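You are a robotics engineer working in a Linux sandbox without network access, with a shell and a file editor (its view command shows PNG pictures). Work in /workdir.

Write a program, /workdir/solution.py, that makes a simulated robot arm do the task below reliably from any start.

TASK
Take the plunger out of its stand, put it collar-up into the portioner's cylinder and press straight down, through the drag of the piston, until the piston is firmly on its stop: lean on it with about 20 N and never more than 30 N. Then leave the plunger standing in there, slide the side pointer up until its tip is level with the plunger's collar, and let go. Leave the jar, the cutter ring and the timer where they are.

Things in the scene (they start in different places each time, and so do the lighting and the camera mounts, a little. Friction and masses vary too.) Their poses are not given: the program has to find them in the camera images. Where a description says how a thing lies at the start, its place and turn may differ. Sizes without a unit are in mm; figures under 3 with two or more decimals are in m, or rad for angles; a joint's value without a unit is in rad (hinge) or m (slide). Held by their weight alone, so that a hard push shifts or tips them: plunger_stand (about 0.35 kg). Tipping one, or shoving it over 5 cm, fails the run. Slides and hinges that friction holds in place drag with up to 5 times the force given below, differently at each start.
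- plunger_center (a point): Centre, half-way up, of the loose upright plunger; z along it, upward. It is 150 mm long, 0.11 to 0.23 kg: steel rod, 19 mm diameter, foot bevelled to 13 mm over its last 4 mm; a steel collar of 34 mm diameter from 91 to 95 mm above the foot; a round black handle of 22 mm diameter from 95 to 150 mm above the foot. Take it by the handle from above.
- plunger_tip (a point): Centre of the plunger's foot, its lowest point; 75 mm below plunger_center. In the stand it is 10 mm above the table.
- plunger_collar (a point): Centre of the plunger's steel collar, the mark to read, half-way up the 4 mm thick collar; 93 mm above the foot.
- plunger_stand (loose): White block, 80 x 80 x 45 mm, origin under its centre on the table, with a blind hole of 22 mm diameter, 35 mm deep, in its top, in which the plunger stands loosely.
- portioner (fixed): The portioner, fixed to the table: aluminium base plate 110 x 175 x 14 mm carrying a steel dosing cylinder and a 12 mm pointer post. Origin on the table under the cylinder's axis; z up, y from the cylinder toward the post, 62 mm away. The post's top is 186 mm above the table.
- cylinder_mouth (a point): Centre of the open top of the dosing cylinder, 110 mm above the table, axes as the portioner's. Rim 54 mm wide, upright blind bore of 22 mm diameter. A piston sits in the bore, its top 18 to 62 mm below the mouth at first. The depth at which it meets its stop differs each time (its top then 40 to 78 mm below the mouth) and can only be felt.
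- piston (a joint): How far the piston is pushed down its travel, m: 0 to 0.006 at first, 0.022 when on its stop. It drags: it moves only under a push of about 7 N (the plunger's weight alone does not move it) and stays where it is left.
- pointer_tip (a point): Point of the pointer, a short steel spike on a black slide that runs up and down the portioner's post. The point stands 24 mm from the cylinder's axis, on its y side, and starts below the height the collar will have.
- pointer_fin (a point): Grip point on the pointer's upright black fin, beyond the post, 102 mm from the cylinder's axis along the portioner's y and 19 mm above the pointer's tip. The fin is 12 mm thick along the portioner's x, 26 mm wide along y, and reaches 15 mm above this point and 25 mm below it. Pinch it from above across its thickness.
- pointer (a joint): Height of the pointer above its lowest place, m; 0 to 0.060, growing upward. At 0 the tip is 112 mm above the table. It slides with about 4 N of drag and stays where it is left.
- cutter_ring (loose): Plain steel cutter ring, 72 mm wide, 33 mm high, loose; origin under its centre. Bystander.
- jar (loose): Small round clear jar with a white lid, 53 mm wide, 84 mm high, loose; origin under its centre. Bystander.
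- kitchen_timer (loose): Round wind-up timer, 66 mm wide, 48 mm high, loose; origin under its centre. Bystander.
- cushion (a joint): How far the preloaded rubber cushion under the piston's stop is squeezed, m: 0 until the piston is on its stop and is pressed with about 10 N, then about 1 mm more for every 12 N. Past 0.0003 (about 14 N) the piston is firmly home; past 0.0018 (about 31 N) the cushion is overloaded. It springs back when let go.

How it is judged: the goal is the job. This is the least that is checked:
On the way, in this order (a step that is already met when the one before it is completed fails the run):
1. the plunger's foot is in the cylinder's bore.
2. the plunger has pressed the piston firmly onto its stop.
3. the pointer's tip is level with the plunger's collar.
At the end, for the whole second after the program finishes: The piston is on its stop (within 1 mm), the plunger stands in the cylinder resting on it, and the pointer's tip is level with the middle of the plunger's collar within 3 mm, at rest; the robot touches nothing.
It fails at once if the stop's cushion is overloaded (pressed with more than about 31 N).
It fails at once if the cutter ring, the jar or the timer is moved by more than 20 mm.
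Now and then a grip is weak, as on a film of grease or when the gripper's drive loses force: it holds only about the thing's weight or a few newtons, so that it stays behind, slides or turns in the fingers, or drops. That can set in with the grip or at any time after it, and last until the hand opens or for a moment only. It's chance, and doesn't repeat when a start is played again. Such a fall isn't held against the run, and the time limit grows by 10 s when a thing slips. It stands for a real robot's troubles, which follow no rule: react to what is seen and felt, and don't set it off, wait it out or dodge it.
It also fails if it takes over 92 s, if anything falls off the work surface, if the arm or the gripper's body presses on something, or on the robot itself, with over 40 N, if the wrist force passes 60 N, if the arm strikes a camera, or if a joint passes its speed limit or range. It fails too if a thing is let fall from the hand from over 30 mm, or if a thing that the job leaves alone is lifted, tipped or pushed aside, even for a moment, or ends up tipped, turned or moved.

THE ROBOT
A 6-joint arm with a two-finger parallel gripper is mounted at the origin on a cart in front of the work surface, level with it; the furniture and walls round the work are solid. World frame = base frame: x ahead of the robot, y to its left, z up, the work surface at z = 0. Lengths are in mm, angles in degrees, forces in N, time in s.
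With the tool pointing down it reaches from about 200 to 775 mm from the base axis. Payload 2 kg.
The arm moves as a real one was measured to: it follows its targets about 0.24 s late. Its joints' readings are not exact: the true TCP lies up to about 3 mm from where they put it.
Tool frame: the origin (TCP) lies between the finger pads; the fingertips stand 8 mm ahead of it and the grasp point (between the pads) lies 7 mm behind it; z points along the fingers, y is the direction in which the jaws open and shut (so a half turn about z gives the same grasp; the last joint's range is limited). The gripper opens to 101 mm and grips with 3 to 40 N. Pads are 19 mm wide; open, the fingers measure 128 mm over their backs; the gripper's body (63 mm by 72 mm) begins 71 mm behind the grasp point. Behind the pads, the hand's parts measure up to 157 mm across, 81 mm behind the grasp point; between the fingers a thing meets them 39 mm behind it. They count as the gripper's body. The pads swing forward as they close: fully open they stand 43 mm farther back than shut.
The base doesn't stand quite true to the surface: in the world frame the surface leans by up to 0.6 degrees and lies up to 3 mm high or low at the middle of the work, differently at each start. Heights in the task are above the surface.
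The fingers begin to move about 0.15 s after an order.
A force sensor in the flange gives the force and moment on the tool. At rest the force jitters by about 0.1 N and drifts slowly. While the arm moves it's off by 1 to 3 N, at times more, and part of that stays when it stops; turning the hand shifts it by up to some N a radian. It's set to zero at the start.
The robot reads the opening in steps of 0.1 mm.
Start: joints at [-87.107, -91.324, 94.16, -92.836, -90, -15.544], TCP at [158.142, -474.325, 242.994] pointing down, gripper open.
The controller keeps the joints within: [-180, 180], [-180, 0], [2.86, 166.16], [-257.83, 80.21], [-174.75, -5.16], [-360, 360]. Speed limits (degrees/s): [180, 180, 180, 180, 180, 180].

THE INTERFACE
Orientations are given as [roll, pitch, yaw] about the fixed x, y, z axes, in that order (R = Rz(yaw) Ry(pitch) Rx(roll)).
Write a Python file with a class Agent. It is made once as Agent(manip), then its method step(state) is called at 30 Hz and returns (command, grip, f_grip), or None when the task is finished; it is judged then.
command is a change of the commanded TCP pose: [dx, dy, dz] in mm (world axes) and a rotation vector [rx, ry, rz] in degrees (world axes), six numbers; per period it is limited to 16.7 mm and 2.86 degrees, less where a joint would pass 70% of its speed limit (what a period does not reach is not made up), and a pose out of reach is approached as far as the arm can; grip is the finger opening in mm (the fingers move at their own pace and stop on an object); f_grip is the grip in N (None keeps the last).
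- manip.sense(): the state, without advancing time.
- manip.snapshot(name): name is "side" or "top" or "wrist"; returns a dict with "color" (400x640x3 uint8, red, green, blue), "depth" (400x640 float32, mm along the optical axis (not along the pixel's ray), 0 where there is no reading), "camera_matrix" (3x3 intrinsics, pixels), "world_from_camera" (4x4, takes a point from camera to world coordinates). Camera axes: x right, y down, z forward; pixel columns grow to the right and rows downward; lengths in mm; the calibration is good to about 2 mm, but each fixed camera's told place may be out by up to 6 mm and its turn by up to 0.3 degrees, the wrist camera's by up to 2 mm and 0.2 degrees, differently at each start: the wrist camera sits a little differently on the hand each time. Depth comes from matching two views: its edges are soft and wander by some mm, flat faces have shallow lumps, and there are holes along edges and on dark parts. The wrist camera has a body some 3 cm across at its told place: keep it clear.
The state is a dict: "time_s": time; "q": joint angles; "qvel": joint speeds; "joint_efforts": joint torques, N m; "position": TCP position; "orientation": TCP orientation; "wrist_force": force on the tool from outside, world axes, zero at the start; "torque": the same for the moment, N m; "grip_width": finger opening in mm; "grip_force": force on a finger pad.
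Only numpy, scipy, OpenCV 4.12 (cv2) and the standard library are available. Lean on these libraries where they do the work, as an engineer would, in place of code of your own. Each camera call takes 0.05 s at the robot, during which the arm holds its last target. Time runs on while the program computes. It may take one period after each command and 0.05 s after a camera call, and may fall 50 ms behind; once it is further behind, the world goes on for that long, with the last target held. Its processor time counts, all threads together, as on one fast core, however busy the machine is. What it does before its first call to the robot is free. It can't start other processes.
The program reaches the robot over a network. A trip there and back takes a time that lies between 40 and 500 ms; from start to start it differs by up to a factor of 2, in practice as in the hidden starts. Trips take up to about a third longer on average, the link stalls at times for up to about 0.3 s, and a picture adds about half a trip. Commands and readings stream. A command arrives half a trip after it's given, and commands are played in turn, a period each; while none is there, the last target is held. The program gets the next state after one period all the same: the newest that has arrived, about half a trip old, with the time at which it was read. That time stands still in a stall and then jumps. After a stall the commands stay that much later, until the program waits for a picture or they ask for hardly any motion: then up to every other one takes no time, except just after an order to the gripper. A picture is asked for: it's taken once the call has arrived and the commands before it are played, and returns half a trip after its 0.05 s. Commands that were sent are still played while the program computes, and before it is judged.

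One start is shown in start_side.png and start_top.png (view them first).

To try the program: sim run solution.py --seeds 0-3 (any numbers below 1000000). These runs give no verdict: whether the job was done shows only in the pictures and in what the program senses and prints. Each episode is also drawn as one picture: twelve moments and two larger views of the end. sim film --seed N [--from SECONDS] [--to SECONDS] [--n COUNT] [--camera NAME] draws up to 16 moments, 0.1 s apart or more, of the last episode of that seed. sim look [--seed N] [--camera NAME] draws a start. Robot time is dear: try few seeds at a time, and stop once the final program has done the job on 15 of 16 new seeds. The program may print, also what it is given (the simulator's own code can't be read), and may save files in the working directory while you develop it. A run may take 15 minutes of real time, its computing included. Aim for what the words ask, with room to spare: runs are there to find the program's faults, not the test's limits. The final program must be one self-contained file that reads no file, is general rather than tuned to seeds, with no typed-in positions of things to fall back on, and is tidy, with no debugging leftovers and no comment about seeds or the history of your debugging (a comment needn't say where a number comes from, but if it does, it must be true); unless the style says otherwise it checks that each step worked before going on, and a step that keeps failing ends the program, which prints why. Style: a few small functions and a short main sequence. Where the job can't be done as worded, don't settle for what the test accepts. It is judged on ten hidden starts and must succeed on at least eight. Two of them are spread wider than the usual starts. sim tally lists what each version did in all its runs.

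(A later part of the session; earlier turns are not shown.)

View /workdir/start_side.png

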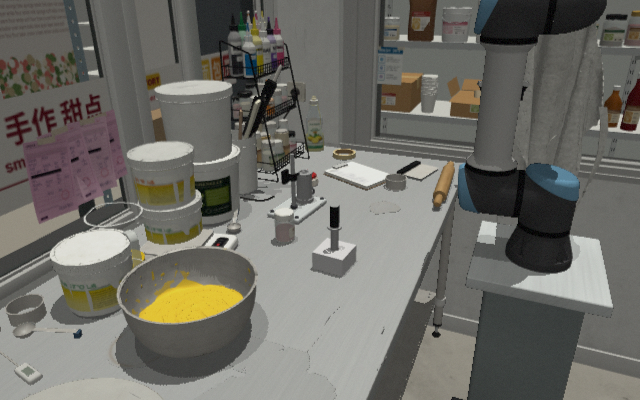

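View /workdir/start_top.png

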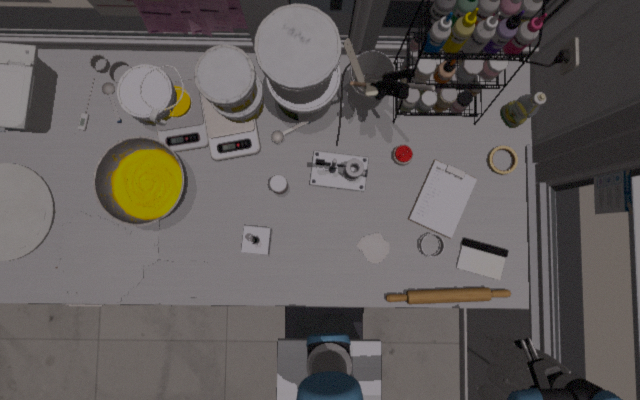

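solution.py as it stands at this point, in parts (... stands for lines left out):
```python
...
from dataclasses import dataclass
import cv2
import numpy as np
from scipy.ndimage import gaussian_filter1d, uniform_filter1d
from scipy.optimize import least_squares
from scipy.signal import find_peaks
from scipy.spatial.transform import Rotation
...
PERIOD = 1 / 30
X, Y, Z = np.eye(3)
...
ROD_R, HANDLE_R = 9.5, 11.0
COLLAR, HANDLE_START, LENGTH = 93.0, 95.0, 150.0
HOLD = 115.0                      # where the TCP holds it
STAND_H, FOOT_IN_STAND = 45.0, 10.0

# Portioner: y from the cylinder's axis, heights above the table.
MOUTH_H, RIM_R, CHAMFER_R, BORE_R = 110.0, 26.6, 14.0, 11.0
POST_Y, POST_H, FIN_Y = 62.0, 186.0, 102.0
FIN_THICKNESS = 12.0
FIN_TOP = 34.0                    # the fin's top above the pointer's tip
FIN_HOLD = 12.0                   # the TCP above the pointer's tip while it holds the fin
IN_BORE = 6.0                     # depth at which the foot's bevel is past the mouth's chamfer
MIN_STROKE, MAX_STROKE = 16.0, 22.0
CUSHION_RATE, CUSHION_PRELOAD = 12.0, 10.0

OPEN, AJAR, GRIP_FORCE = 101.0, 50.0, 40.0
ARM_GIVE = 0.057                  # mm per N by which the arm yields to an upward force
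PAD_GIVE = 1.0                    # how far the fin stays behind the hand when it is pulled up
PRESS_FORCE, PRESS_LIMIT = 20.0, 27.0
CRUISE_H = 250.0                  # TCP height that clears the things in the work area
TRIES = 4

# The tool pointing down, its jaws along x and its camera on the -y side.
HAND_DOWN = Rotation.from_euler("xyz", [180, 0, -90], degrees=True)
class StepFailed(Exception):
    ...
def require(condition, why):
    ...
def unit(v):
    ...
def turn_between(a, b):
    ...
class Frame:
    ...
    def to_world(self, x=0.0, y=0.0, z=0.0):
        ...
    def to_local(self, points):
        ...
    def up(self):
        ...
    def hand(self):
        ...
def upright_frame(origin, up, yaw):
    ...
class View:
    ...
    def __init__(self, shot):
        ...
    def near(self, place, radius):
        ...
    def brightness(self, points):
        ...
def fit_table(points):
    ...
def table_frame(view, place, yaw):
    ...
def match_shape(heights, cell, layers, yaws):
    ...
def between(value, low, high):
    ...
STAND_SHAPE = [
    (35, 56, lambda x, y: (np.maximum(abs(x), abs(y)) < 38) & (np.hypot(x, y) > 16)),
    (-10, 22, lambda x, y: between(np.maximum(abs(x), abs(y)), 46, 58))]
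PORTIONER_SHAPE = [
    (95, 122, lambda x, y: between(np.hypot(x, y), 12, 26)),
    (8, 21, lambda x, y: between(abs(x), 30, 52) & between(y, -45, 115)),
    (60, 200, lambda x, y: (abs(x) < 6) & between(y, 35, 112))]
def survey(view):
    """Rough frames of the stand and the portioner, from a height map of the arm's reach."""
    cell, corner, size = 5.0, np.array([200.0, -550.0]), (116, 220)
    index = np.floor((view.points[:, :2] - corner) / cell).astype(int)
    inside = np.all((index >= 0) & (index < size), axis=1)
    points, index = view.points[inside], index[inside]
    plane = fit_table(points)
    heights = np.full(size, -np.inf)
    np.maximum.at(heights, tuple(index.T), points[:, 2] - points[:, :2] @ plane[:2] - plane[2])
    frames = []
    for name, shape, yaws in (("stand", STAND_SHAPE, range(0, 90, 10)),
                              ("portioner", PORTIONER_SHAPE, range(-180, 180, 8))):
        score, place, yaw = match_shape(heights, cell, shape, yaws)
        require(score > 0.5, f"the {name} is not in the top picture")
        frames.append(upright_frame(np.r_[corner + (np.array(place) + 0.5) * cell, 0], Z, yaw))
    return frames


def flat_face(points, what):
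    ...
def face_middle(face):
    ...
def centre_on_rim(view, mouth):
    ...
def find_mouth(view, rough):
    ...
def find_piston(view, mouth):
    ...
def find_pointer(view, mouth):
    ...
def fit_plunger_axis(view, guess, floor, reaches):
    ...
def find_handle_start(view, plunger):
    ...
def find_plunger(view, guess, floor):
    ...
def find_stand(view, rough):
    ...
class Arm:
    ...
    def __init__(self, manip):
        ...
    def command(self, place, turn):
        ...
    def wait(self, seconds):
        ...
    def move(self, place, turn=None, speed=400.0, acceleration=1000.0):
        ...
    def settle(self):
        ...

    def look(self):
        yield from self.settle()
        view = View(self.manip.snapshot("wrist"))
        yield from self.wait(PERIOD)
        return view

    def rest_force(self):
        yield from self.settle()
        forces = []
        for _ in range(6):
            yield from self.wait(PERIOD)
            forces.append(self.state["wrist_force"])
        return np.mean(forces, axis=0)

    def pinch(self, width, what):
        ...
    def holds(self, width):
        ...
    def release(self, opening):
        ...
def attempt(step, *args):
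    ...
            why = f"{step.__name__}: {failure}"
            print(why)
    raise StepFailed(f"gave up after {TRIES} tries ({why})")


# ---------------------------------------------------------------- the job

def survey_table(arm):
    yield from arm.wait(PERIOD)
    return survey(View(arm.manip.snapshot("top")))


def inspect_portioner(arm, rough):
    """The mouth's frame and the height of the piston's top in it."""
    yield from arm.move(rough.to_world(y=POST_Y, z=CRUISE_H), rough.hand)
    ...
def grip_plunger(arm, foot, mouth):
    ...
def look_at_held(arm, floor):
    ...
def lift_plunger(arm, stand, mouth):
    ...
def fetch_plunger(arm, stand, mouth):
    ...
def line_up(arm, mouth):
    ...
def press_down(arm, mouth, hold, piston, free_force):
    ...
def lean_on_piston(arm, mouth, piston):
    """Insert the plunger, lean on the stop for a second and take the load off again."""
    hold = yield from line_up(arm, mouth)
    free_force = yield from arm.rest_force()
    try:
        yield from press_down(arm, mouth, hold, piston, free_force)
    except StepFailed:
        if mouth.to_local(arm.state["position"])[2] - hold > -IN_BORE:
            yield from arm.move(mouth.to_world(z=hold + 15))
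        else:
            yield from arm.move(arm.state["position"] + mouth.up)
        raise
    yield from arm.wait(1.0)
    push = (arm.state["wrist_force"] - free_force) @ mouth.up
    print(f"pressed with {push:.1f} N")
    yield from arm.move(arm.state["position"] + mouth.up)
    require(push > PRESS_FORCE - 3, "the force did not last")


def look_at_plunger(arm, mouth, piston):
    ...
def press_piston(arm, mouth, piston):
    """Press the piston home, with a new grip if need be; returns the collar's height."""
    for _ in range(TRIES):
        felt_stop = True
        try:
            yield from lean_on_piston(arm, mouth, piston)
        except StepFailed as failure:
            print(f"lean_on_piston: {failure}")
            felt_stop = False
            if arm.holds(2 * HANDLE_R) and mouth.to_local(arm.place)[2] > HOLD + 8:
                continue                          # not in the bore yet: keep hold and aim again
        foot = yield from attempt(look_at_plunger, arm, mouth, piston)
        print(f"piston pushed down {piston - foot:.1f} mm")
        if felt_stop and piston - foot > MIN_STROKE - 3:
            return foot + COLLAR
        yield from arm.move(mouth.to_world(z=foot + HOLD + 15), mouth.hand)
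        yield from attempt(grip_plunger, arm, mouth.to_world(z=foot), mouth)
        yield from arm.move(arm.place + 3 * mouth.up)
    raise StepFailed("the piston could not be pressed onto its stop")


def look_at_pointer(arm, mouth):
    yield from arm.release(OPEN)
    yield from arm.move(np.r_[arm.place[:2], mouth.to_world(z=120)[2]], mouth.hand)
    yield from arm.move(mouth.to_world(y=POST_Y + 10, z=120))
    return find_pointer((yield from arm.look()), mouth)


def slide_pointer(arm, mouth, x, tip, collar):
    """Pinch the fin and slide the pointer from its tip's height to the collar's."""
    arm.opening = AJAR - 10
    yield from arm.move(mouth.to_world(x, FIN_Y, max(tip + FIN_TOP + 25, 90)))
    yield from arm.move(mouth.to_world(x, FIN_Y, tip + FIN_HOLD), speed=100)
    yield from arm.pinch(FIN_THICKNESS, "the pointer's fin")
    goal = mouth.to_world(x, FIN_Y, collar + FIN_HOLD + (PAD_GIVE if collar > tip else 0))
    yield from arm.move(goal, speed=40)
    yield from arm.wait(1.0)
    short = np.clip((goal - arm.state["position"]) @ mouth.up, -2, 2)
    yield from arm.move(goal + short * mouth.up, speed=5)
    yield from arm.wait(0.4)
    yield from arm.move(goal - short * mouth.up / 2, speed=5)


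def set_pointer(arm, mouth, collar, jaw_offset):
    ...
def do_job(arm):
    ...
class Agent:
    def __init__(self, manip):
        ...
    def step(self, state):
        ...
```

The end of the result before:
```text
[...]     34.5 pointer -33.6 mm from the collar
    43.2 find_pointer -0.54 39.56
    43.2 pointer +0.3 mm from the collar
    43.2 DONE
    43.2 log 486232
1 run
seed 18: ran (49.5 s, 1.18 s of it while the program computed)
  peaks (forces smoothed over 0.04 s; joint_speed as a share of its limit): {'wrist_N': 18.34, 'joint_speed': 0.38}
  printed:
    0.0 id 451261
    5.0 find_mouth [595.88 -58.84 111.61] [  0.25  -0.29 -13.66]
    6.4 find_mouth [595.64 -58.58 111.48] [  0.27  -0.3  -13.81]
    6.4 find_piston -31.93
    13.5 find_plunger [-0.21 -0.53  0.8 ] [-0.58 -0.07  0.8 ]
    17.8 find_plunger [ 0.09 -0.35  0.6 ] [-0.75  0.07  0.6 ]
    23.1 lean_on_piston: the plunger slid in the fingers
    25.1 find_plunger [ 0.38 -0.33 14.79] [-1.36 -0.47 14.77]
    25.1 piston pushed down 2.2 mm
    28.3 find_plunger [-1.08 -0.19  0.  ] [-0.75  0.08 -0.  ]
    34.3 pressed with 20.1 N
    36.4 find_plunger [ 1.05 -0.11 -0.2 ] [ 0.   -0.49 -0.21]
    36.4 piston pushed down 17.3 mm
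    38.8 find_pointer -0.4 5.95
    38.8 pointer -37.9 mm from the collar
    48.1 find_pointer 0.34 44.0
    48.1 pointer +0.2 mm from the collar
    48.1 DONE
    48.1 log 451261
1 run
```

```bash
cd /workdir; python3 - <<'E'
s=open('solution.py').read()
s=s.replace('''- hold > -IN_BORE:
            yield from arm.move(mouth.to_world(z=hold + 15))''','''- hold > piston + 10:
            yield from arm.move(mouth.to_world(z=hold + 15), speed=100)''')
s=s.replace("# not in the bore yet: keep hold and aim again","# backed out of the bore: keep hold and aim again")
s=s.replace('''def survey_table(arm):
''','''def survey_table(arm):
    """Rough frames of the stand and the portioner."""
''').replace('''"""Rough frames of the stand and the portioner, from a height map of the arm's reach."""''','''"""Match the stand's and the portioner's shapes to a height map of the arm's reach."""''')
s=s.replace('''def look_at_pointer(arm, mouth):
''','''def look_at_pointer(arm, mouth):
    """Let go, rise clear and measure the pointer from above."""
''')
s=s.replace('''    def rest_force(self):
''','''    def rest_force(self):
        """The mean wrist force with the arm at rest."""
''')
s=s.replace('''    yield from arm.move(goal + short * mouth.up, speed=5)
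''','''    yield from arm.move(goal + short * mouth.up, speed=5)      # make up for the arm's give
''').replace('''    yield from arm.move(goal - short * mouth.up / 2, speed=5)
''','''    yield from arm.move(goal - short * mouth.up / 2, speed=5)  # unload before letting go
''')
s=s.replace("FIN_TOP = 34.0 ","FIN_TOP = 34.0 ").replace("MIN_STROKE, MAX_STROKE = 16.0, 22.0","MIN_STROKE, MAX_STROKE = 16.0, 22.0           # the piston's way to its stop").replace("CUSHION_PRELOAD = 12.0, 10.0","CUSHION_PRELOAD = 12.0, 10.0    # N per mm, N").replace("# mm per N by which the arm yields","# mm per N by which the arm at least yields").replace("at least yields to an upward force","yields, roughly, to an upward force")
open('solution.py','w').write(s)
E
cat solution.py; sim run solution.py --seeds 100-107 | grep -v drawn
```

```text
"""Press the portioner's piston home with the plunger, then set the pointer to the collar.

Lengths are in mm, forces in N. The motion routines are generators that yield one
command per control period.
"""
from dataclasses import dataclass

import cv2
import numpy as np
from scipy.ndimage import gaussian_filter1d, uniform_filter1d
from scipy.optimize import least_squares
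from scipy.signal import find_peaks
from scipy.spatial.transform import Rotation

cv2.setNumThreads(1)

PERIOD = 1 / 30
X, Y, Z = np.eye(3)

# Plunger: radii, and heights above its foot.
ROD_R, HANDLE_R = 9.5, 11.0
COLLAR, HANDLE_START, LENGTH = 93.0, 95.0, 150.0
HOLD = 115.0                      # where the TCP holds it
STAND_H, FOOT_IN_STAND = 45.0, 10.0

# Portioner: y from the cylinder's axis, heights above the table.
MOUTH_H, RIM_R, CHAMFER_R, BORE_R = 110.0, 26.6, 14.0, 11.0
POST_Y, POST_H, FIN_Y = 62.0, 186.0, 102.0
FIN_THICKNESS = 12.0
FIN_TOP = 34.0                    # the fin's top above the pointer's tip
FIN_HOLD = 12.0                   # the TCP above the pointer's tip while it holds the fin
IN_BORE = 6.0                     # depth at which the foot's bevel is past the mouth's chamfer
MIN_STROKE, MAX_STROKE = 16.0, 22.0           # the piston's way to its stop
CUSHION_RATE, CUSHION_PRELOAD = 12.0, 10.0    # N per mm, N

OPEN, AJAR, GRIP_FORCE = 101.0, 50.0, 40.0
ARM_GIVE = 0.057                  # mm per N by which the arm yields, roughly, to an upward force
PAD_GIVE = 1.0                    # how far the fin stays behind the hand when it is pulled up
PRESS_FORCE, PRESS_LIMIT = 20.0, 27.0
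CRUISE_H = 250.0                  # TCP height that clears the things in the work area
TRIES = 4

# The tool pointing down, its jaws along x and its camera on the -y side.
HAND_DOWN = Rotation.from_euler("xyz", [180, 0, -90], degrees=True)


class StepFailed(Exception):
    """A step did not work; the message says why."""


def require(condition, why):
    if not condition:
        raise StepFailed(why)


def unit(v):
    return v / np.linalg.norm(v)


def turn_between(a, b):
    """The shortest rotation that takes direction a to direction b."""
    return Rotation.align_vectors([b], [a])[0]


@dataclass
class Frame:
    origin: np.ndarray
    turn: Rotation

    def to_world(self, x=0.0, y=0.0, z=0.0):
        return self.origin + self.turn.apply([x, y, z])

    def to_local(self, points):
        return (points - self.origin) @ self.turn.as_matrix()

    @property
    def up(self):
        return self.turn.apply(Z)

    @property
    def hand(self):
        return self.turn * HAND_DOWN


def upright_frame(origin, up, yaw):
    return Frame(origin, turn_between(Z, up) * Rotation.from_euler("z", yaw))


# ---------------------------------------------------------------- vision

class View:
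    """One picture, with its depth as a cloud of world points."""

    def __init__(self, shot):
        self.K, pose = shot["camera_matrix"], shot["world_from_camera"]
        self.axes, self.eye = pose[:3, :3], pose[:3, 3]
        self.gray = cv2.cvtColor(shot["color"], cv2.COLOR_RGB2GRAY).astype(np.float32)
        v, u = np.nonzero(shot["depth"] > 0)
        rays = np.c_[u, v, np.ones(len(u))] @ (self.axes @ np.linalg.inv(self.K)).T
        self.points = self.eye + rays * shot["depth"][v, u, None]

    def near(self, place, radius):
        offset = self.points[:, :2] - place[:2]
        return self.points[np.einsum("ij,ij->i", offset, offset) < radius ** 2]

    def brightness(self, points):
        """Gray level of the picture at a 2-D array of world points."""
        pixels = (points - self.eye) @ self.axes @ self.K.T
        pixels = (pixels[..., :2] / pixels[..., 2:]).astype(np.float32)
        return cv2.remap(self.gray, pixels, None, cv2.INTER_LINEAR)


def fit_table(points):
    """The table as (a, b, c) in z = a x + b y + c."""
    points = points[np.abs(points[:, 2]) < 25][::7]
    require(len(points) > 100, "the table is not in view")
    rows = np.c_[points[:, :2], np.ones(len(points))]
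    plane = np.array([0, 0, np.median(points[:, 2])])
    for band in (10, 6, 4, 3):
        on = np.abs(rows @ plane - points[:, 2]) < band
        plane = np.linalg.lstsq(rows[on], points[on, 2], rcond=None)[0]
    return plane


def table_frame(view, place, yaw):
    """A frame on the table under a place."""
    a, b, c = fit_table(view.near(place, 170))
    x, y = place[:2]
    return upright_frame(np.array([x, y, a * x + b * y + c]), unit(np.array([-a, -b, 1])), yaw)


def match_shape(heights, cell, layers, yaws):
    """Best (score, cell index, yaw) of a shape given as layers of (low, high, outline)."""
    grid = np.mgrid[-25:26, -25:26] * cell
    bands = [((heights > low) & (heights < high)).astype(np.float32) for low, high, _ in layers]
    matches = []
    for yaw in np.radians(yaws):
        x = np.cos(yaw) * grid[0] + np.sin(yaw) * grid[1]
        y = np.cos(yaw) * grid[1] - np.sin(yaw) * grid[0]
        masks = [outline(x, y).astype(np.float32) for _, _, outline in layers]
        score = np.mean([cv2.filter2D(band, -1, mask / mask.sum(), borderType=cv2.BORDER_CONSTANT)
                         for band, mask in zip(bands, masks)], axis=0)
        matches.append((score.max(), np.unravel_index(score.argmax(), score.shape), yaw))
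    return max(matches)


def between(value, low, high):
    return (value > low) & (value < high)


STAND_SHAPE = [
    (35, 56, lambda x, y: (np.maximum(abs(x), abs(y)) < 38) & (np.hypot(x, y) > 16)),
    (-10, 22, lambda x, y: between(np.maximum(abs(x), abs(y)), 46, 58))]
PORTIONER_SHAPE = [
    (95, 122, lambda x, y: between(np.hypot(x, y), 12, 26)),
    (8, 21, lambda x, y: between(abs(x), 30, 52) & between(y, -45, 115)),
    (60, 200, lambda x, y: (abs(x) < 6) & between(y, 35, 112))]


def survey(view):
    """Match the stand's and the portioner's shapes to a height map of the arm's reach."""
    cell, corner, size = 5.0, np.array([200.0, -550.0]), (116, 220)
    index = np.floor((view.points[:, :2] - corner) / cell).astype(int)
    inside = np.all((index >= 0) & (index < size), axis=1)
    points, index = view.points[inside], index[inside]
    plane = fit_table(points)
    heights = np.full(size, -np.inf)
    np.maximum.at(heights, tuple(index.T), points[:, 2] - points[:, :2] @ plane[:2] - plane[2])
    frames = []
    for name, shape, yaws in (("stand", STAND_SHAPE, range(0, 90, 10)),
                              ("portioner", PORTIONER_SHAPE, range(-180, 180, 8))):
        score, place, yaw = match_shape(heights, cell, shape, yaws)
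        require(score > 0.5, f"the {name} is not in the top picture")
        frames.append(upright_frame(np.r_[corner + (np.array(place) + 0.5) * cell, 0], Z, yaw))
    return frames


def flat_face(points, what):
    """The points of the best-filled level face among points in an upright frame."""
    require(len(points) > 30, f"{what} is not in view")
    heights = np.sort(points[:, 2])
    level = heights[np.argmax(np.searchsorted(heights, heights + 2) - np.arange(len(heights)))] + 1
    return points[np.abs(points[:, 2] - level) < 1.5]


def face_middle(face):
    return np.r_[np.percentile(face[:, :2], [3, 97], axis=0).mean(axis=0), np.median(face[:, 2])]


def centre_on_rim(view, mouth):
    """Refine the mouth's centre by laying the rim's two circles on the picture's edges."""
    angles = np.linspace(0, 2 * np.pi, 72, endpoint=False)
    ring = mouth.turn.apply(np.c_[np.cos(angles), np.sin(angles), 0 * angles])
    shifts = np.mgrid[-4:4.1:0.25, -4:4.1:0.25, 0:1].reshape(3, -1).T
    centres = (mouth.origin + mouth.turn.apply(shifts))[:, None]
    score = -np.sum(shifts ** 2, axis=1)          # in deep shadow, stay with the depth's centre
    for radius in (RIM_R, CHAMFER_R):
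        outer, inner = (view.brightness(centres + r * ring) for r in (radius + 0.5, radius - 0.5))
        score += np.tanh(8 * np.abs(np.log((outer + 30) / (inner + 30)))).sum(axis=1)
    return centres[score.argmax(), 0]


def find_mouth(view, rough):
    """The portioner's frame, with its origin in the cylinder's mouth."""
    yaw = rough.turn.as_euler("xyz")[2]
    table = table_frame(view, rough.origin, yaw)
    p = table.to_local(view.near(rough.origin, 110))
    rim = flat_face(p[(np.hypot(*p.T[:2]) < 45) & (abs(p[:, 2] - MOUTH_H) < 4)], "the rim")
    middle = face_middle(rim[np.hypot(*(rim - np.median(rim, axis=0)).T[:2]) < RIM_R + 2])
    post = flat_face(p[(abs(p[:, 2] - POST_H) < 5) & (np.hypot(p[:, 0], p[:, 1] - POST_Y) < 35)], "the post")
    centre = centre_on_rim(view, Frame(table.to_world(*middle), table.turn))
    dx, dy, _ = face_middle(post) - table.to_local(centre)
    require(abs(np.hypot(dx, dy) - POST_Y) < 5, "the post is not where the portioner has it")
    return upright_frame(centre, table.up, yaw - np.arctan2(dx, dy))


def find_piston(view, mouth):
    """Height of the piston's top in the mouth's frame."""
    p = mouth.to_local(view.near(mouth.origin, 20))
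    top = flat_face(p[(np.hypot(*p.T[:2]) < BORE_R - 3) & between(p[:, 2], -70, -12)], "the piston")
    return np.median(top[:, 2])


def find_pointer(view, mouth):
    """The fin's x and the height of the pointer's tip, in the mouth's frame."""
    p = mouth.to_local(view.near(mouth.to_world(y=FIN_Y), 30))
    on_fin = (abs(p[:, 0]) < 12) & (abs(p[:, 1] - FIN_Y) < 11) & between(p[:, 2], 30, 102)
    x, _, top = face_middle(flat_face(p[on_fin], "the pointer's fin"))
    require(abs(x) < 5, "the pointer's fin is not where the portioner has it")
    return x, top - FIN_TOP


def fit_plunger_axis(view, guess, floor, reaches):
    """Fit the plunger's near wall to the points above floor, within each reach in turn."""
    points = view.near(guess.to_world(z=LENGTH / 2), 60)
    points = points[points[:, 2] > floor + 4]
    for reach in reaches:
        p = guess.to_local(points)
        on_handle = between(p[:, 2], HANDLE_START + 5, LENGTH - 8)
        radius = np.where(on_handle, HANDLE_R, ROD_R)
        to_eye = unit(guess.to_local(view.eye)[:2])
        keep = ((on_handle | between(p[:, 2], 10, COLLAR - 8)) & (np.hypot(*p.T[:2]) < radius + reach)
                & (p[:, :2] @ to_eye > 0.6 * radius - reach + 2))
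        require(np.sum(keep) > 150, "the plunger is not in view")
        p, radius = p[keep], radius[keep]
        start = np.r_[np.median(p[:, :2], axis=0) - 0.8 * ROD_R * to_eye, 0, 0]
        q = least_squares(lambda q: np.hypot(*(p[:, :2] - q[:2] - p[:, 2:] / LENGTH * q[2:]).T) - radius,
                          start, loss="cauchy", f_scale=0.5).x
        guess = Frame(guess.to_world(*q[:2]), guess.turn * turn_between(Z, unit(np.r_[q[2:], LENGTH])))
    return guess


def find_handle_start(view, plunger):
    """Height, in the plunger's frame, at which the black of its handle begins."""
    step = 0.2
    heights = np.arange(HANDLE_START - 45, HANDLE_START + 40, step)
    eye = plunger.to_local(view.eye)
    angles = np.arctan2(eye[1], eye[0]) + np.linspace(-0.6, 0.6, 21)
    wall = HANDLE_R * np.c_[np.cos(angles), np.sin(angles), 0 * angles] + heights[:, None, None] * Z
    profile = view.brightness(plunger.origin + wall @ plunger.turn.as_matrix().T).mean(axis=1)
    darkest = uniform_filter1d(profile, round(16 / step)).argmin()
    darkening = -gaussian_filter1d(profile, 1.2 / step, order=1) / step
    edges = find_peaks(darkening[:darkest], height=1.5)[0]
    require(len(edges) > 0, "the plunger's handle is not in view")
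    edge = slice(max(edges[-1] - 8, 0), edges[-1] + 8)
    return heights[edge][gaussian_filter1d(profile, 0.5 / step, order=1)[edge].argmin()]


def find_plunger(view, guess, floor):
    """The plunger's frame (origin at its foot, z along it); floor is the z of what is round it."""
    plunger = fit_plunger_axis(view, guess, floor, (9, 4))
    for _ in range(2):
        foot = plunger.to_world(z=find_handle_start(view, plunger) - HANDLE_START)
        plunger = fit_plunger_axis(view, Frame(foot, plunger.turn), floor, (2,))
    return plunger


def find_stand(view, rough):
    """The centre of the stand's top."""
    table = table_frame(view, rough.origin, 0)
    p = table.to_local(view.near(rough.origin, 70))
    top = flat_face(p[abs(p[:, 2] - STAND_H) < 4], "the stand")
    return table.to_world(*face_middle(top[np.hypot(*(top - np.median(top, axis=0)).T[:2]) < 62]))


# ---------------------------------------------------------------- motion

class Arm:
    """The commanded pose and opening, the newest state, and the basic moves."""

    def __init__(self, manip):
        self.manip, self.state = manip, manip.sense()
        self.place = np.array(self.state["position"])
        self.turn = Rotation.from_euler("xyz", self.state["orientation"], degrees=True)
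        self.opening = OPEN

    def command(self, place, turn):
        change = np.r_[place - self.place, (turn * self.turn.inv()).as_rotvec(degrees=True)]
        self.place, self.turn = place, turn
        return change, self.opening, GRIP_FORCE

    def wait(self, seconds):
        for _ in range(round(seconds / PERIOD)):
            yield self.command(self.place, self.turn)

    def move(self, place, turn=None, speed=400.0, acceleration=1000.0):
        """A straight move with a smooth start and stop."""
        start, start_turn, way = self.place, self.turn, place - self.place
        swing = np.zeros(3) if turn is None else (turn * start_turn.inv()).as_rotvec()
        length = np.linalg.norm(way)
        seconds = max(1.5 * length / speed, np.sqrt(6 * length / acceleration),
                      1.5 * np.linalg.norm(swing) / np.radians(75), PERIOD)
        for t in np.linspace(0, 1, int(np.ceil(seconds / PERIOD)) + 1)[1:]:
            share = t * t * (3 - 2 * t)
            yield self.command(start + share * way, Rotation.from_rotvec(share * swing) * start_turn)

    def settle(self):
        """Wait, two seconds at most, until the arm reports that it has reached its target."""
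        for _ in range(60):
            yield from self.wait(PERIOD)
            if np.linalg.norm(self.state["position"] - self.place) < 0.5:
                return

    def look(self):
        yield from self.settle()
        view = View(self.manip.snapshot("wrist"))
        yield from self.wait(PERIOD)
        return view

    def rest_force(self):
        """The mean wrist force with the arm at rest."""
        yield from self.settle()
        forces = []
        for _ in range(6):
            yield from self.wait(PERIOD)
            forces.append(self.state["wrist_force"])
        return np.mean(forces, axis=0)

    def pinch(self, width, what):
        """Shut the fingers on a thing of the given width."""
        yield from self.settle()
        self.opening = 0.0
        for _ in range(90):
            yield from self.wait(PERIOD)
            if self.state["grip_width"] < width + 3:
                break
        yield from self.wait(0.3)
        require(self.holds(width), f"the fingers did not close on {what}")

    def holds(self, width):
        return abs(self.state["grip_width"] - width) < 4

    def release(self, opening):
        self.opening = opening
        for _ in range(90):
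            if self.state["grip_width"] > min(opening, AJAR) - 10:
                break
            yield from self.wait(PERIOD)


def attempt(step, *args):
    """Run a step, again if it fails, up to TRIES times."""
    for _ in range(TRIES):
        try:
            return (yield from step(*args))
        except StepFailed as failure:
            why = f"{step.__name__}: {failure}"
            print(why)
    raise StepFailed(f"gave up after {TRIES} tries ({why})")


# ---------------------------------------------------------------- the job

def survey_table(arm):
    """Rough frames of the stand and the portioner."""
    yield from arm.wait(PERIOD)
    return survey(View(arm.manip.snapshot("top")))


def inspect_portioner(arm, rough):
    """The mouth's frame and the height of the piston's top in it."""
    yield from arm.move(rough.to_world(y=POST_Y, z=CRUISE_H), rough.hand)
    mouth = find_mouth((yield from arm.look()), rough)
    yield from arm.move(mouth.to_world(-12, POST_Y + 5, 105), mouth.hand)
    view = yield from arm.look()
    mouth = find_mouth(view, mouth)
    return mouth, find_piston(view, mouth)


def grip_plunger(arm, foot, mouth):
    """Take the upright plunger with its foot at the given place by the handle."""
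    yield from arm.release(AJAR)
    yield from arm.move(foot + HOLD * mouth.up, mouth.hand, speed=100)
    yield from arm.pinch(2 * HANDLE_R, "the plunger's handle")


def look_at_held(arm, floor):
    """The frame of the plunger that is between the fingers."""
    view = yield from arm.look()
    require(arm.holds(2 * HANDLE_R), "the plunger is no longer in the hand")
    guess = Frame(arm.place + arm.turn.apply(HOLD * Z), arm.turn * HAND_DOWN.inv())
    return find_plunger(view, guess, floor)


def lift_plunger(arm, stand, mouth):
    """Grip the plunger and check the grip while its foot is still in the stand's hole.

    Returns how far along x the camera sees the middle of the jaws from the TCP.
    """
    lift = 28.0
    view = yield from arm.look()
    top = find_stand(view, stand)
    seat = top - (STAND_H - FOOT_IN_STAND) * mouth.up
    plunger = fit_plunger_axis(view, Frame(seat, mouth.turn), top[2], (15, 4, 2))
    foot = np.r_[(plunger.to_world(z=HOLD) - HOLD * mouth.up)[:2], seat[2]]
    yield from grip_plunger(arm, foot, mouth)
    yield from arm.move(arm.place + lift * mouth.up, acceleration=400)
    plunger = yield from look_at_held(arm, top[2])
    risen = plunger.origin[2] - seat[2]
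    if risen < lift - 3:
        yield from arm.move(arm.place - max(risen - 2, 0) * mouth.up, acceleration=400)
        yield from arm.settle()
        raise StepFailed("the plunger slid in the fingers")
    return mouth.to_local(plunger.to_world(z=HOLD))[0] - mouth.to_local(arm.place)[0]


def fetch_plunger(arm, stand, mouth):
    """Bring the plunger from its stand to above the mouth, clear of the post and the pointer."""
    yield from arm.release(OPEN)
    if np.linalg.norm((arm.place - stand.origin)[:2]) > 30:
        yield from arm.move(np.r_[arm.place[:2], CRUISE_H])
        yield from arm.move(stand.to_world(z=CRUISE_H), mouth.hand)
    yield from arm.move(stand.to_world(z=170))
    jaw_offset = yield from lift_plunger(arm, stand, mouth)
    route = np.linspace(mouth.to_local(arm.place)[:2], [0, 0], 60)
    passes_post = np.any((abs(route[:, 0]) < 40) & between(route[:, 1], 30, FIN_Y + 45))
    height = HOLD + (POST_H - MOUTH_H + 30 if passes_post else 35)
    yield from arm.move(mouth.to_world(*route[0], height))
    yield from arm.move(mouth.to_world(z=height))
    require(arm.holds(2 * HANDLE_R), "the plunger fell out of the hand")
    yield from arm.move(mouth.to_world(z=HOLD + 20))
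    return jaw_offset


def line_up(arm, mouth):
    """Put the held plunger on the bore's axis; returns the TCP's height above its foot."""
    plunger = yield from look_at_held(arm, mouth.origin[2])
    reach, foot = arm.place - plunger.origin, mouth.to_local(plunger.origin)[2]
    if foot > -IN_BORE:
        straighten = turn_between(plunger.up, mouth.up)
        reach = straighten.apply(reach)
        yield from arm.move(mouth.to_world(z=min(foot, 4)) + reach, straighten * arm.turn)
    return reach @ mouth.up


def press_down(arm, mouth, hold, piston, free_force):
    """Push the plunger down the bore until the stop pushes back.

    Readings come late, so the target never leads the last one by more than the piston's
    free stroke or, where the stop may begin, by more than its cushion can take.
    """
    touch, first_foot = 0.0, mouth.to_local(arm.place)[2] - hold
    drags, recent = [], []
    while True:
        force = mouth.turn.inv().apply(arm.state["wrist_force"] - free_force)
        foot = mouth.to_local(arm.state["position"])[2] - hold
        recent = recent[-2:] + [force[2]]
        push = np.mean(recent)
        if max(recent) < 5 and foot > piston:
            touch = foot
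        earliest_stop = max(touch, piston) - MIN_STROKE + 3
        if between(foot, earliest_stop, min(piston, first_foot) - 4):
            drags.append(push)
        goal = np.clip(np.median(drags or [0]) + 6, PRESS_FORCE, PRESS_LIMIT - 1)
        if push > goal - 0.5 and foot < earliest_stop:
            return
        require(arm.holds(2 * HANDLE_R), "the plunger is no longer in the hand")
        require(np.hypot(*force[:2]) < 20 and push < PRESS_LIMIT, "the plunger binds in the bore")
        require(foot < -IN_BORE or push < 10, "the plunger caught on the rim")
        require(foot > piston - MAX_STROKE - 6 and (push > 4 or foot > min(piston, first_foot) - 8),
                "the plunger slid in the fingers")

        lead = goal * ARM_GIVE + (goal - max(push, CUSHION_PRELOAD)) / CUSHION_RATE
        lowest = foot - 2 if foot > -IN_BORE else min(foot - lead, max(foot - 12, earliest_stop))
        down = np.clip(mouth.to_local(arm.place)[2] - hold - lowest, 0.4 * PERIOD, 20 * PERIOD)
        aside = 0.12 * PERIOD * (force[:2] - np.clip(force[:2], -2, 2))
        yield arm.command(arm.place + mouth.turn.apply([*aside, -down]), arm.turn)


def lean_on_piston(arm, mouth, piston):
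    """Insert the plunger, lean on the stop for a second and take the load off again."""
    hold = yield from line_up(arm, mouth)
    free_force = yield from arm.rest_force()
    try:
        yield from press_down(arm, mouth, hold, piston, free_force)
    except StepFailed:
        if mouth.to_local(arm.state["position"])[2] - hold > piston + 10:
            yield from arm.move(mouth.to_world(z=hold + 15), speed=100)
        else:
            yield from arm.move(arm.state["position"] + mouth.up)
        raise
    yield from arm.wait(1.0)
    push = (arm.state["wrist_force"] - free_force) @ mouth.up
    print(f"pressed with {push:.1f} N")
    yield from arm.move(arm.state["position"] + mouth.up)
    require(push > PRESS_FORCE - 3, "the force did not last")


def look_at_plunger(arm, mouth, piston):
    """Let go and view the plunger in the cylinder at a slant; returns its foot's height."""
    guess = Frame(mouth.to_world(z=piston - MIN_STROKE), mouth.turn)
    slant = Rotation.from_rotvec(mouth.turn.apply(np.radians(30) * X))
    yield from arm.release(OPEN)
    yield from arm.move(guess.to_world(y=-35, z=COLLAR + 40), slant * mouth.hand)
    view = yield from arm.look()
    p = mouth.to_local(view.near(mouth.origin, 30))
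    rim = flat_face(p[between(np.hypot(*p.T[:2]), CHAMFER_R + 2, RIM_R - 2) & (abs(p[:, 2]) < 5)], "the rim")
    plunger = find_plunger(view, guess, mouth.origin[2])
    foot = mouth.to_local(plunger.to_world(z=COLLAR))[2] - np.median(rim[:, 2]) - COLLAR
    require(between(piston - foot, -4, MAX_STROKE + 3), "the plunger is not seen standing on the piston")
    return foot


def press_piston(arm, mouth, piston):
    """Press the piston home, with a new grip if need be; returns the collar's height."""
    for _ in range(TRIES):
        felt_stop = True
        try:
            yield from lean_on_piston(arm, mouth, piston)
        except StepFailed as failure:
            print(f"lean_on_piston: {failure}")
            felt_stop = False
            if arm.holds(2 * HANDLE_R) and mouth.to_local(arm.place)[2] > HOLD + 8:
                continue                          # backed out of the bore: keep hold and aim again
        foot = yield from attempt(look_at_plunger, arm, mouth, piston)
        print(f"piston pushed down {piston - foot:.1f} mm")
        if felt_stop and piston - foot > MIN_STROKE - 3:
            return foot + COLLAR
        yield from arm.move(mouth.to_world(z=foot + HOLD + 15), mouth.hand)
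        yield from attempt(grip_plunger, arm, mouth.to_world(z=foot), mouth)
        yield from arm.move(arm.place + 3 * mouth.up)
    raise StepFailed("the piston could not be pressed onto its stop")


def look_at_pointer(arm, mouth):
    """Let go, rise clear and measure the pointer from above."""
    yield from arm.release(OPEN)
    yield from arm.move(np.r_[arm.place[:2], mouth.to_world(z=120)[2]], mouth.hand)
    yield from arm.move(mouth.to_world(y=POST_Y + 10, z=120))
    return find_pointer((yield from arm.look()), mouth)


def slide_pointer(arm, mouth, x, tip, collar):
    """Pinch the fin and slide the pointer from its tip's height to the collar's."""
    arm.opening = AJAR - 10
    yield from arm.move(mouth.to_world(x, FIN_Y, max(tip + FIN_TOP + 25, 90)))
    yield from arm.move(mouth.to_world(x, FIN_Y, tip + FIN_HOLD), speed=100)
    yield from arm.pinch(FIN_THICKNESS, "the pointer's fin")
    goal = mouth.to_world(x, FIN_Y, collar + FIN_HOLD + (PAD_GIVE if collar > tip else 0))
    yield from arm.move(goal, speed=40)
    yield from arm.wait(1.0)
    short = np.clip((goal - arm.state["position"]) @ mouth.up, -2, 2)
    yield from arm.move(goal + short * mouth.up, speed=5)      # make up for the arm's give
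    yield from arm.wait(0.4)
    yield from arm.move(goal - short * mouth.up / 2, speed=5)  # unload before letting go


def set_pointer(arm, mouth, collar, jaw_offset):
    """Slide the pointer until a look from above shows it level with the collar."""
    for tries in range(TRIES + 1):
        x, tip = yield from attempt(look_at_pointer, arm, mouth)
        print(f"pointer {tip - collar:+.1f} mm from the collar")
        if abs(tip - collar) < 1.0:
            return
        require(tries < TRIES, "the pointer does not come level with the collar")
        try:
            yield from slide_pointer(arm, mouth, x - jaw_offset, tip, collar)
        except StepFailed as failure:
            print(f"slide_pointer: {failure}")


def do_job(arm):
    stand, portioner = yield from attempt(survey_table, arm)
    mouth, piston = yield from attempt(inspect_portioner, arm, portioner)
    jaw_offset = yield from attempt(fetch_plunger, arm, stand, mouth)
    collar = yield from press_piston(arm, mouth, piston)
    yield from set_pointer(arm, mouth, collar, jaw_offset)


class Agent:
    def __init__(self, manip):
        self.arm = Arm(manip)
        self.job = do_job(self.arm)

    def step(self, state):
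        self.arm.state = state
        try:
            return next(self.job, None)
        except StepFailed as failure:
            print(f"stopped: {failure}")
            return None
seed 100: ran (42.45 s, 0.61 s of it while the program computed)
  peaks (forces smoothed over 0.04 s; joint_speed as a share of its limit): {'wrist_N': 19.48, 'joint_speed': 0.45}
  printed:
    pressed with 20.3 N
    piston pushed down 15.9 mm
    pointer -21.5 mm from the collar
    pointer +0.5 mm from the collar
seed 101: ran (40.49 s, 0.57 s of it while the program computed)
  peaks (forces smoothed over 0.04 s; joint_speed as a share of its limit): {'wrist_N': 18.88, 'joint_speed': 0.35}
  printed:
    pressed with 20.8 N
    piston pushed down 19.3 mm
    pointer -37.9 mm from the collar
    pointer +0.7 mm from the collar
seed 102: ran (42.02 s, 0.56 s of it while the program computed)
  peaks (forces smoothed over 0.04 s; joint_speed as a share of its limit): {'wrist_N': 19.61, 'joint_speed': 0.47}
  printed:
    pressed with 20.5 N
    piston pushed down 15.8 mm
    pointer -26.2 mm from the collar
    pointer +0.6 mm from the collar
seed 103: ran (50.63 s, 0.55 s of it while the program computed)
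  peaks (forces smoothed over 0.04 s; joint_speed as a share of its limit): {'wrist_N': 20.15, 'joint_speed': 0.41}
  printed:
    pressed with 20.3 N
    piston pushed down 20.1 mm
    pointer -42.4 mm from the collar
    pointer +1.2 mm from the collar
    pointer -0.2 mm from the collar
seed 104: ran (41.2 s, 0.47 s of it while the program computed)
  peaks (forces smoothed over 0.04 s; joint_speed as a share of its limit): {'wrist_N': 18.71, 'joint_speed': 0.44}
  printed:
    pressed with 20.6 N
    piston pushed down 19.4 mm
    pointer -32.7 mm from the collar
    pointer +0.4 mm from the collar
seed 105: ran (44.74 s, 0.49 s of it while the program computed)
  peaks (forces smoothed over 0.04 s; joint_speed as a share of its limit): {'wrist_N': 19.38, 'joint_speed': 0.37}
  printed:
    pressed with 20.2 N
    piston pushed down 18.5 mm
    pointer -39.4 mm from the collar
    pointer +0.3 mm from the collar
seed 106: ran (45.78 s, 0.62 s of it while the program computed)
  peaks (forces smoothed over 0.04 s; joint_speed as a share of its limit): {'wrist_N': 18.22, 'joint_speed': 0.34}
  printed:
    pressed with 20.4 N
    piston pushed down 18.0 mm
    pointer -14.5 mm from the collar
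    pointer +0.2 mm from the collar
seed 107: ran (44.37 s, 0.44 s of it while the program computed)
  peaks (forces smoothed over 0.04 s; joint_speed as a share of its limit): {'wrist_N': 19.79, 'joint_speed': 0.36}
  printed:
    pressed with 20.2 N
    piston pushed down 20.5 mm
    pointer -20.5 mm from the collar
    pointer +0.7 mm from the collar
8 run
```

```bash
cd /workdir; sed -i 's/^PAD_GIVE = 1.0 /PAD_GIVE = 0.5 /; s/    lift = 28.0/    lift = 20.0/' solution.py; cat > t.py <<'E'
import solution,pickle,glob,numpy as np
from solution import *
ms=solution.match_shape; R=[]
def spy(h,c,l,y):
    r=ms(h,c,l,y); h2=h.copy(); i,j=r[1]; h2[max(i-10,0):i+11,max(j-10,0):j+11]=0
    R.extend([r[0],ms(h2,c,l,y)[0]]); return r
solution.match_shape=spy
for f in sorted(glob.glob('d/log_*')):
    R.clear(); survey(View(pickle.load(open(f,'rb'))['shots'][0][2])); print(np.round(R,2))
E
python3 t.py
```

```text
[0.96 0.61 0.75 0.38]
[0.95 0.63 0.73 0.33]
[0.97 0.65 0.8  0.37]
[0.95 0.65 0.78 0.39]
[0.94 0.64 0.7  0.39]
[0.96 0.62 0.74 0.35]
[0.94 0.62 0.72 0.38]
[0.92 0.65 0.79 0.4 ]
[0.97 0.61 0.72 0.38]
[0.96 0.64 0.83 0.4 ]
[0.97 0.62 0.78 0.34]
[0.96 0.64 0.79 0.37]
[0.97 0.64 0.81 0.4 ]
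[0.98 0.63 0.67 0.32]
[0.94 0.63 0.74 0.39]
[0.97 0.64 0.73 0.4 ]
[0.96 0.63 0.79 0.37]
[0.97 0.63 0.8  0.39]
[0.96 0.63 0.68 0.35]
```

```bash
cd /workdir; sim run solution.py --seeds 2000-2007; sim run solution.py --seeds 2008-2015; sim tally | tail -4
```

```text
seed 2000: ran (42.77 s, 0.8 s of it while the program computed)
  peaks (forces smoothed over 0.04 s; joint_speed as a share of its limit): {'wrist_N': 18.79, 'joint_speed': 0.36}
  printed:
    pressed with 20.1 N
    piston pushed down 19.6 mm
    pointer -34.4 mm from the collar
    pointer -0.3 mm from the collar
seed 2001: ran (44.01 s, 0.76 s of it while the program computed)
  peaks (forces smoothed over 0.04 s; joint_speed as a share of its limit): {'wrist_N': 20.38, 'joint_speed': 0.39}
  printed:
    pressed with 20.5 N
    piston pushed down 18.7 mm
    pointer -27.0 mm from the collar
    pointer +0.0 mm from the collar
seed 2002: ran (44.02 s, 0.84 s of it while the program computed)
  peaks (forces smoothed over 0.04 s; joint_speed as a share of its limit): {'wrist_N': 19.13, 'joint_speed': 0.4}
  printed:
    pressed with 20.4 N
    piston pushed down 19.2 mm
    pointer -11.6 mm from the collar
    pointer -0.2 mm from the collar
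seed 2003: ran (44.28 s, 0.87 s of it while the program computed)
  peaks (forces smoothed over 0.04 s; joint_speed as a share of its limit): {'wrist_N': 20.31, 'joint_speed': 0.44}
  printed:
    pressed with 20.2 N
    piston pushed down 21.5 mm
    pointer -16.6 mm from the collar
    pointer -0.0 mm from the collar
seed 2004: ran (42.23 s, 0.84 s of it while the program computed)
  peaks (forces smoothed over 0.04 s; joint_speed as a share of its limit): {'wrist_N': 19.13, 'joint_speed': 0.37}
  printed:
    pressed with 20.5 N
    piston pushed down 19.6 mm
    pointer -36.0 mm from the collar
    pointer +0.4 mm from the collar
seed 2005: ran (44.47 s, 0.83 s of it while the program computed)
  peaks (forces smoothed over 0.04 s; joint_speed as a share of its limit): {'wrist_N': 19.02, 'joint_speed': 0.41}
  printed:
    pressed with 20.4 N
    piston pushed down 20.5 mm
    pointer -26.1 mm from the collar
    pointer -0.0 mm from the collar
seed 2006: ran (46.22 s, 1.02 s of it while the program computed)
  peaks (forces smoothed over 0.04 s; joint_speed as a share of its limit): {'wrist_N': 19.55, 'joint_speed': 0.44}
  printed:
    pressed with 20.0 N
    piston pushed down 16.4 mm
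    pointer -12.6 mm from the collar
    pointer -0.3 mm from the collar
seed 2007: ran (41.97 s, 0.95 s of it while the program computed)
  peaks (forces smoothed over 0.04 s; joint_speed as a share of its limit): {'wrist_N': 20.18, 'joint_speed': 0.36}
  printed:
    pressed with 20.9 N
    piston pushed down 16.9 mm
    pointer -18.9 mm from the collar
    pointer +0.3 mm from the collar
seed 2000 drawn, picture: /workdir/pics/film_46_2000.png
seed 2001 drawn, picture: /workdir/pics/film_46_2001.png
seed 2002 drawn, picture: /workdir/pics/film_46_2002.png
seed 2003 drawn, picture: /workdir/pics/film_46_2003.png
seed 2004 drawn, picture: /workdir/pics/film_46_2004.png
seed 2005 drawn, picture: /workdir/pics/film_46_2005.png
seed 2006 drawn, picture: /workdir/pics/film_46_2006.png
seed 2007 drawn, picture: /workdir/pics/film_46_2007.png
8 run
seed 2008: ran (44.92 s, 0.45 s of it while the program computed)
  peaks (forces smoothed over 0.04 s; joint_speed as a share of its limit): {'wrist_N': 20.16, 'joint_speed': 0.44}
  printed:
    pressed with 20.5 N
    piston pushed down 18.9 mm
    pointer -13.1 mm from the collar
    pointer -0.3 mm from the collar
seed 2009: ran (41.88 s, 0.85 s of it while the program computed)
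  peaks (forces smoothed over 0.04 s; joint_speed as a share of its limit): {'wrist_N': 20.38, 'joint_speed': 0.48}
  printed:
    pressed with 21.2 N
    piston pushed down 21.2 mm
    pointer -22.0 mm from the collar
    pointer -0.1 mm from the collar
seed 2010: ran (45.41 s, 1.4 s of it while the program computed)
  peaks (forces smoothed over 0.04 s; joint_speed as a share of its limit): {'wrist_N': 19.19, 'joint_speed': 0.47}
  printed:
    pressed with 20.5 N
    piston pushed down 16.7 mm
    pointer -18.8 mm from the collar
    pointer -0.3 mm from the collar
seed 2011: ran (41.8 s, 0.82 s of it while the program computed)
  peaks (forces smoothed over 0.04 s; joint_speed as a share of its limit): {'wrist_N': 19.21, 'joint_speed': 0.42}
  printed:
    pressed with 20.6 N
    piston pushed down 16.7 mm
    pointer -22.8 mm from the collar
    pointer -0.3 mm from the collar
seed 2012: ran (44.88 s, 0.38 s of it while the program computed)
  peaks (forces smoothed over 0.04 s; joint_speed as a share of its limit): {'wrist_N': 18.36, 'joint_speed': 0.39}
  printed:
    pressed with 20.4 N
    piston pushed down 21.7 mm
    pointer -25.4 mm from the collar
    pointer -0.3 mm from the collar
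seed 2013: ran (42.96 s, 0.82 s of it while the program computed)
  peaks (forces smoothed over 0.04 s; joint_speed as a share of its limit): {'wrist_N': 19.19, 'joint_speed': 0.37}
  printed:
    pressed with 20.0 N
    piston pushed down 17.8 mm
    pointer -26.6 mm from the collar
    pointer -0.1 mm from the collar
seed 2014: ran (42.38 s, 0.29 s of it while the program computed)
  peaks (forces smoothed over 0.04 s; joint_speed as a share of its limit): {'wrist_N': 19.36, 'joint_speed': 0.39}
  printed:
    pressed with 20.3 N
    piston pushed down 20.0 mm
    pointer -40.7 mm from the collar
    pointer -0.0 mm from the collar
seed 2015: ran (38.82 s, 0.48 s of it while the program computed)
  peaks (forces smoothed over 0.04 s; joint_speed as a share of its limit): {'wrist_N': 18.11, 'joint_speed': 0.38}
  printed:
    pressed with 20.5 N
    piston pushed down 16.5 mm
    pointer -43.7 mm from the collar
    pointer -0.1 mm from the collar
seed 2008 drawn, picture: /workdir/pics/film_54_2008.png
seed 2009 drawn, picture: /workdir/pics/film_54_2009.png
seed 2010 drawn, picture: /workdir/pics/film_54_2010.png
seed 2011 drawn, picture: /workdir/pics/film_54_2011.png
seed 2012 drawn, picture: /workdir/pics/film_54_2012.png
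seed 2013 drawn, picture: /workdir/pics/film_54_2013.png
seed 2014 drawn, picture: /workdir/pics/film_54_2014.png
seed 2015 drawn, picture: /workdir/pics/film_54_2015.png
8 run
version 9, dev.py: 1 runs, on seeds 17; peak wrist force 19 N, highest fall 15 mm, largest shift of a thing to be left alone 0 mm
version 10, dev.py: 1 runs, on seeds 18; peak wrist force 18 N, highest fall 0 mm, largest shift of a thing to be left alone 0 mm
version 11, solution.py: 8 runs, on seeds 100-107; peak wrist force 20 N, highest fall 0 mm, largest shift of a thing to be left alone 0 mm
version 12, solution.py as it stands: 16 runs, on seeds 2000-2015; peak wrist force 20 N, highest fall 0 mm, largest shift of a thing to be left alone 0 mm
```

```bash
cd /workdir; sim tally; python3 - <<'E'
import cv2,numpy as np,glob
ims=[cv2.imread(f) for f in sorted(glob.glob('pics/film_*_20??.png'),key=lambda f:f[-8:])]
t=[cv2.resize(i[500:640,1010:1130],None,fx=1.6,fy=1.6,interpolation=2) if 0 else cv2.resize(i[500:630,990:1130],None,fx=2.7,fy=2.7,interpolation=2) for i in ims]
cv2.imwrite('m.png',np.vstack([np.hstack(t[k:k+4]) for k in range(0,16,4)]))
E
mkdir -p dev; mv base.py cap.py dev.py ex1.py ex2.py hm.py hook.py inject.py t.py t2.py tr.py v.py vis.py m2.png d dev/; ls
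```

View /workdir/m.png

```text
version 1, cap.py: 1 runs, on seeds 0; peak wrist force 0 N, highest fall 0 mm, largest shift of a thing to be left alone 0 mm
version 2, cap.py: 4 runs, on seeds 1-4; peak wrist force 0 N, highest fall 0 mm, largest shift of a thing to be left alone 0 mm
version 3, ex1.py: 2 runs, on seeds 0-1; peak wrist force 1 N, highest fall 0 mm, largest shift of a thing to be left alone 0 mm
version 4, ex2.py: 2 runs, on seeds 2-3; peak wrist force 17 N, highest fall 0 mm, largest shift of a thing to be left alone 0 mm
version 5, dev.py: 4 runs, on seeds 0-3; peak wrist force 20 N, highest fall 0 mm, largest shift of a thing to be left alone 0 mm
version 6, dev.py: 6 runs, on seeds 4-9; peak wrist force 62 N, highest fall 0 mm, largest shift of a thing to be left alone 0 mm
version 7, dev.py: 8 runs, on seeds 9-16; peak wrist force 20 N, highest fall 0 mm, largest shift of a thing to be left alone 0 mm
version 8, dev.py: 1 runs, on seeds 9; peak wrist force 18 N, highest fall 0 mm, largest shift of a thing to be left alone 0 mm
version 9, dev.py: 1 runs, on seeds 17; peak wrist force 19 N, highest fall 15 mm, largest shift of a thing to be left alone 0 mm
version 10, dev.py: 1 runs, on seeds 18; peak wrist force 18 N, highest fall 0 mm, largest shift of a thing to be left alone 0 mm
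version 11, solution.py: 8 runs, on seeds 100-107; peak wrist force 20 N, highest fall 0 mm, largest shift of a thing to be left alone 0 mm
version 12, solution.py as it stands: 16 runs, on seeds 2000-2015; peak wrist force 20 N, highest fall 0 mm, largest shift of a thing to be left alone 0 mm
dev
m.png
pics
solution.py
start_side.png
start_top.png
```

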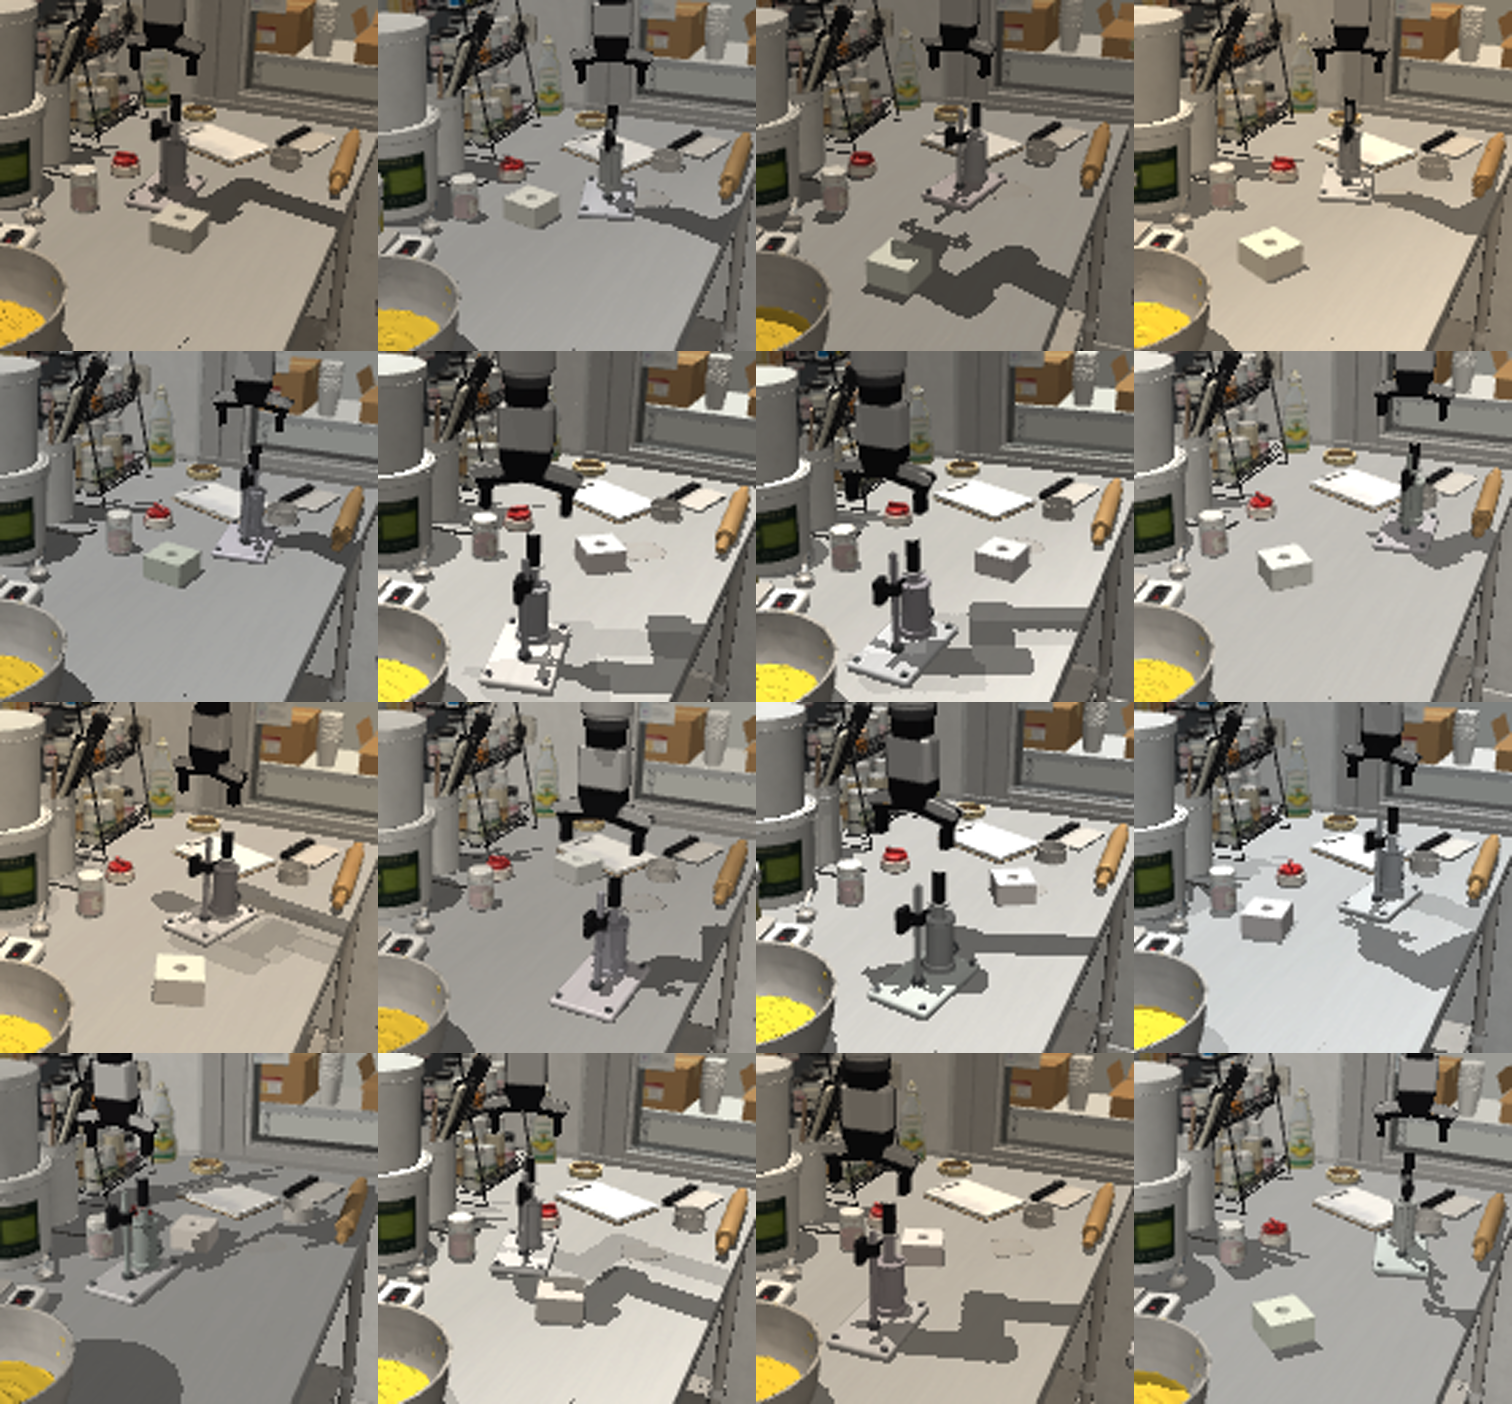

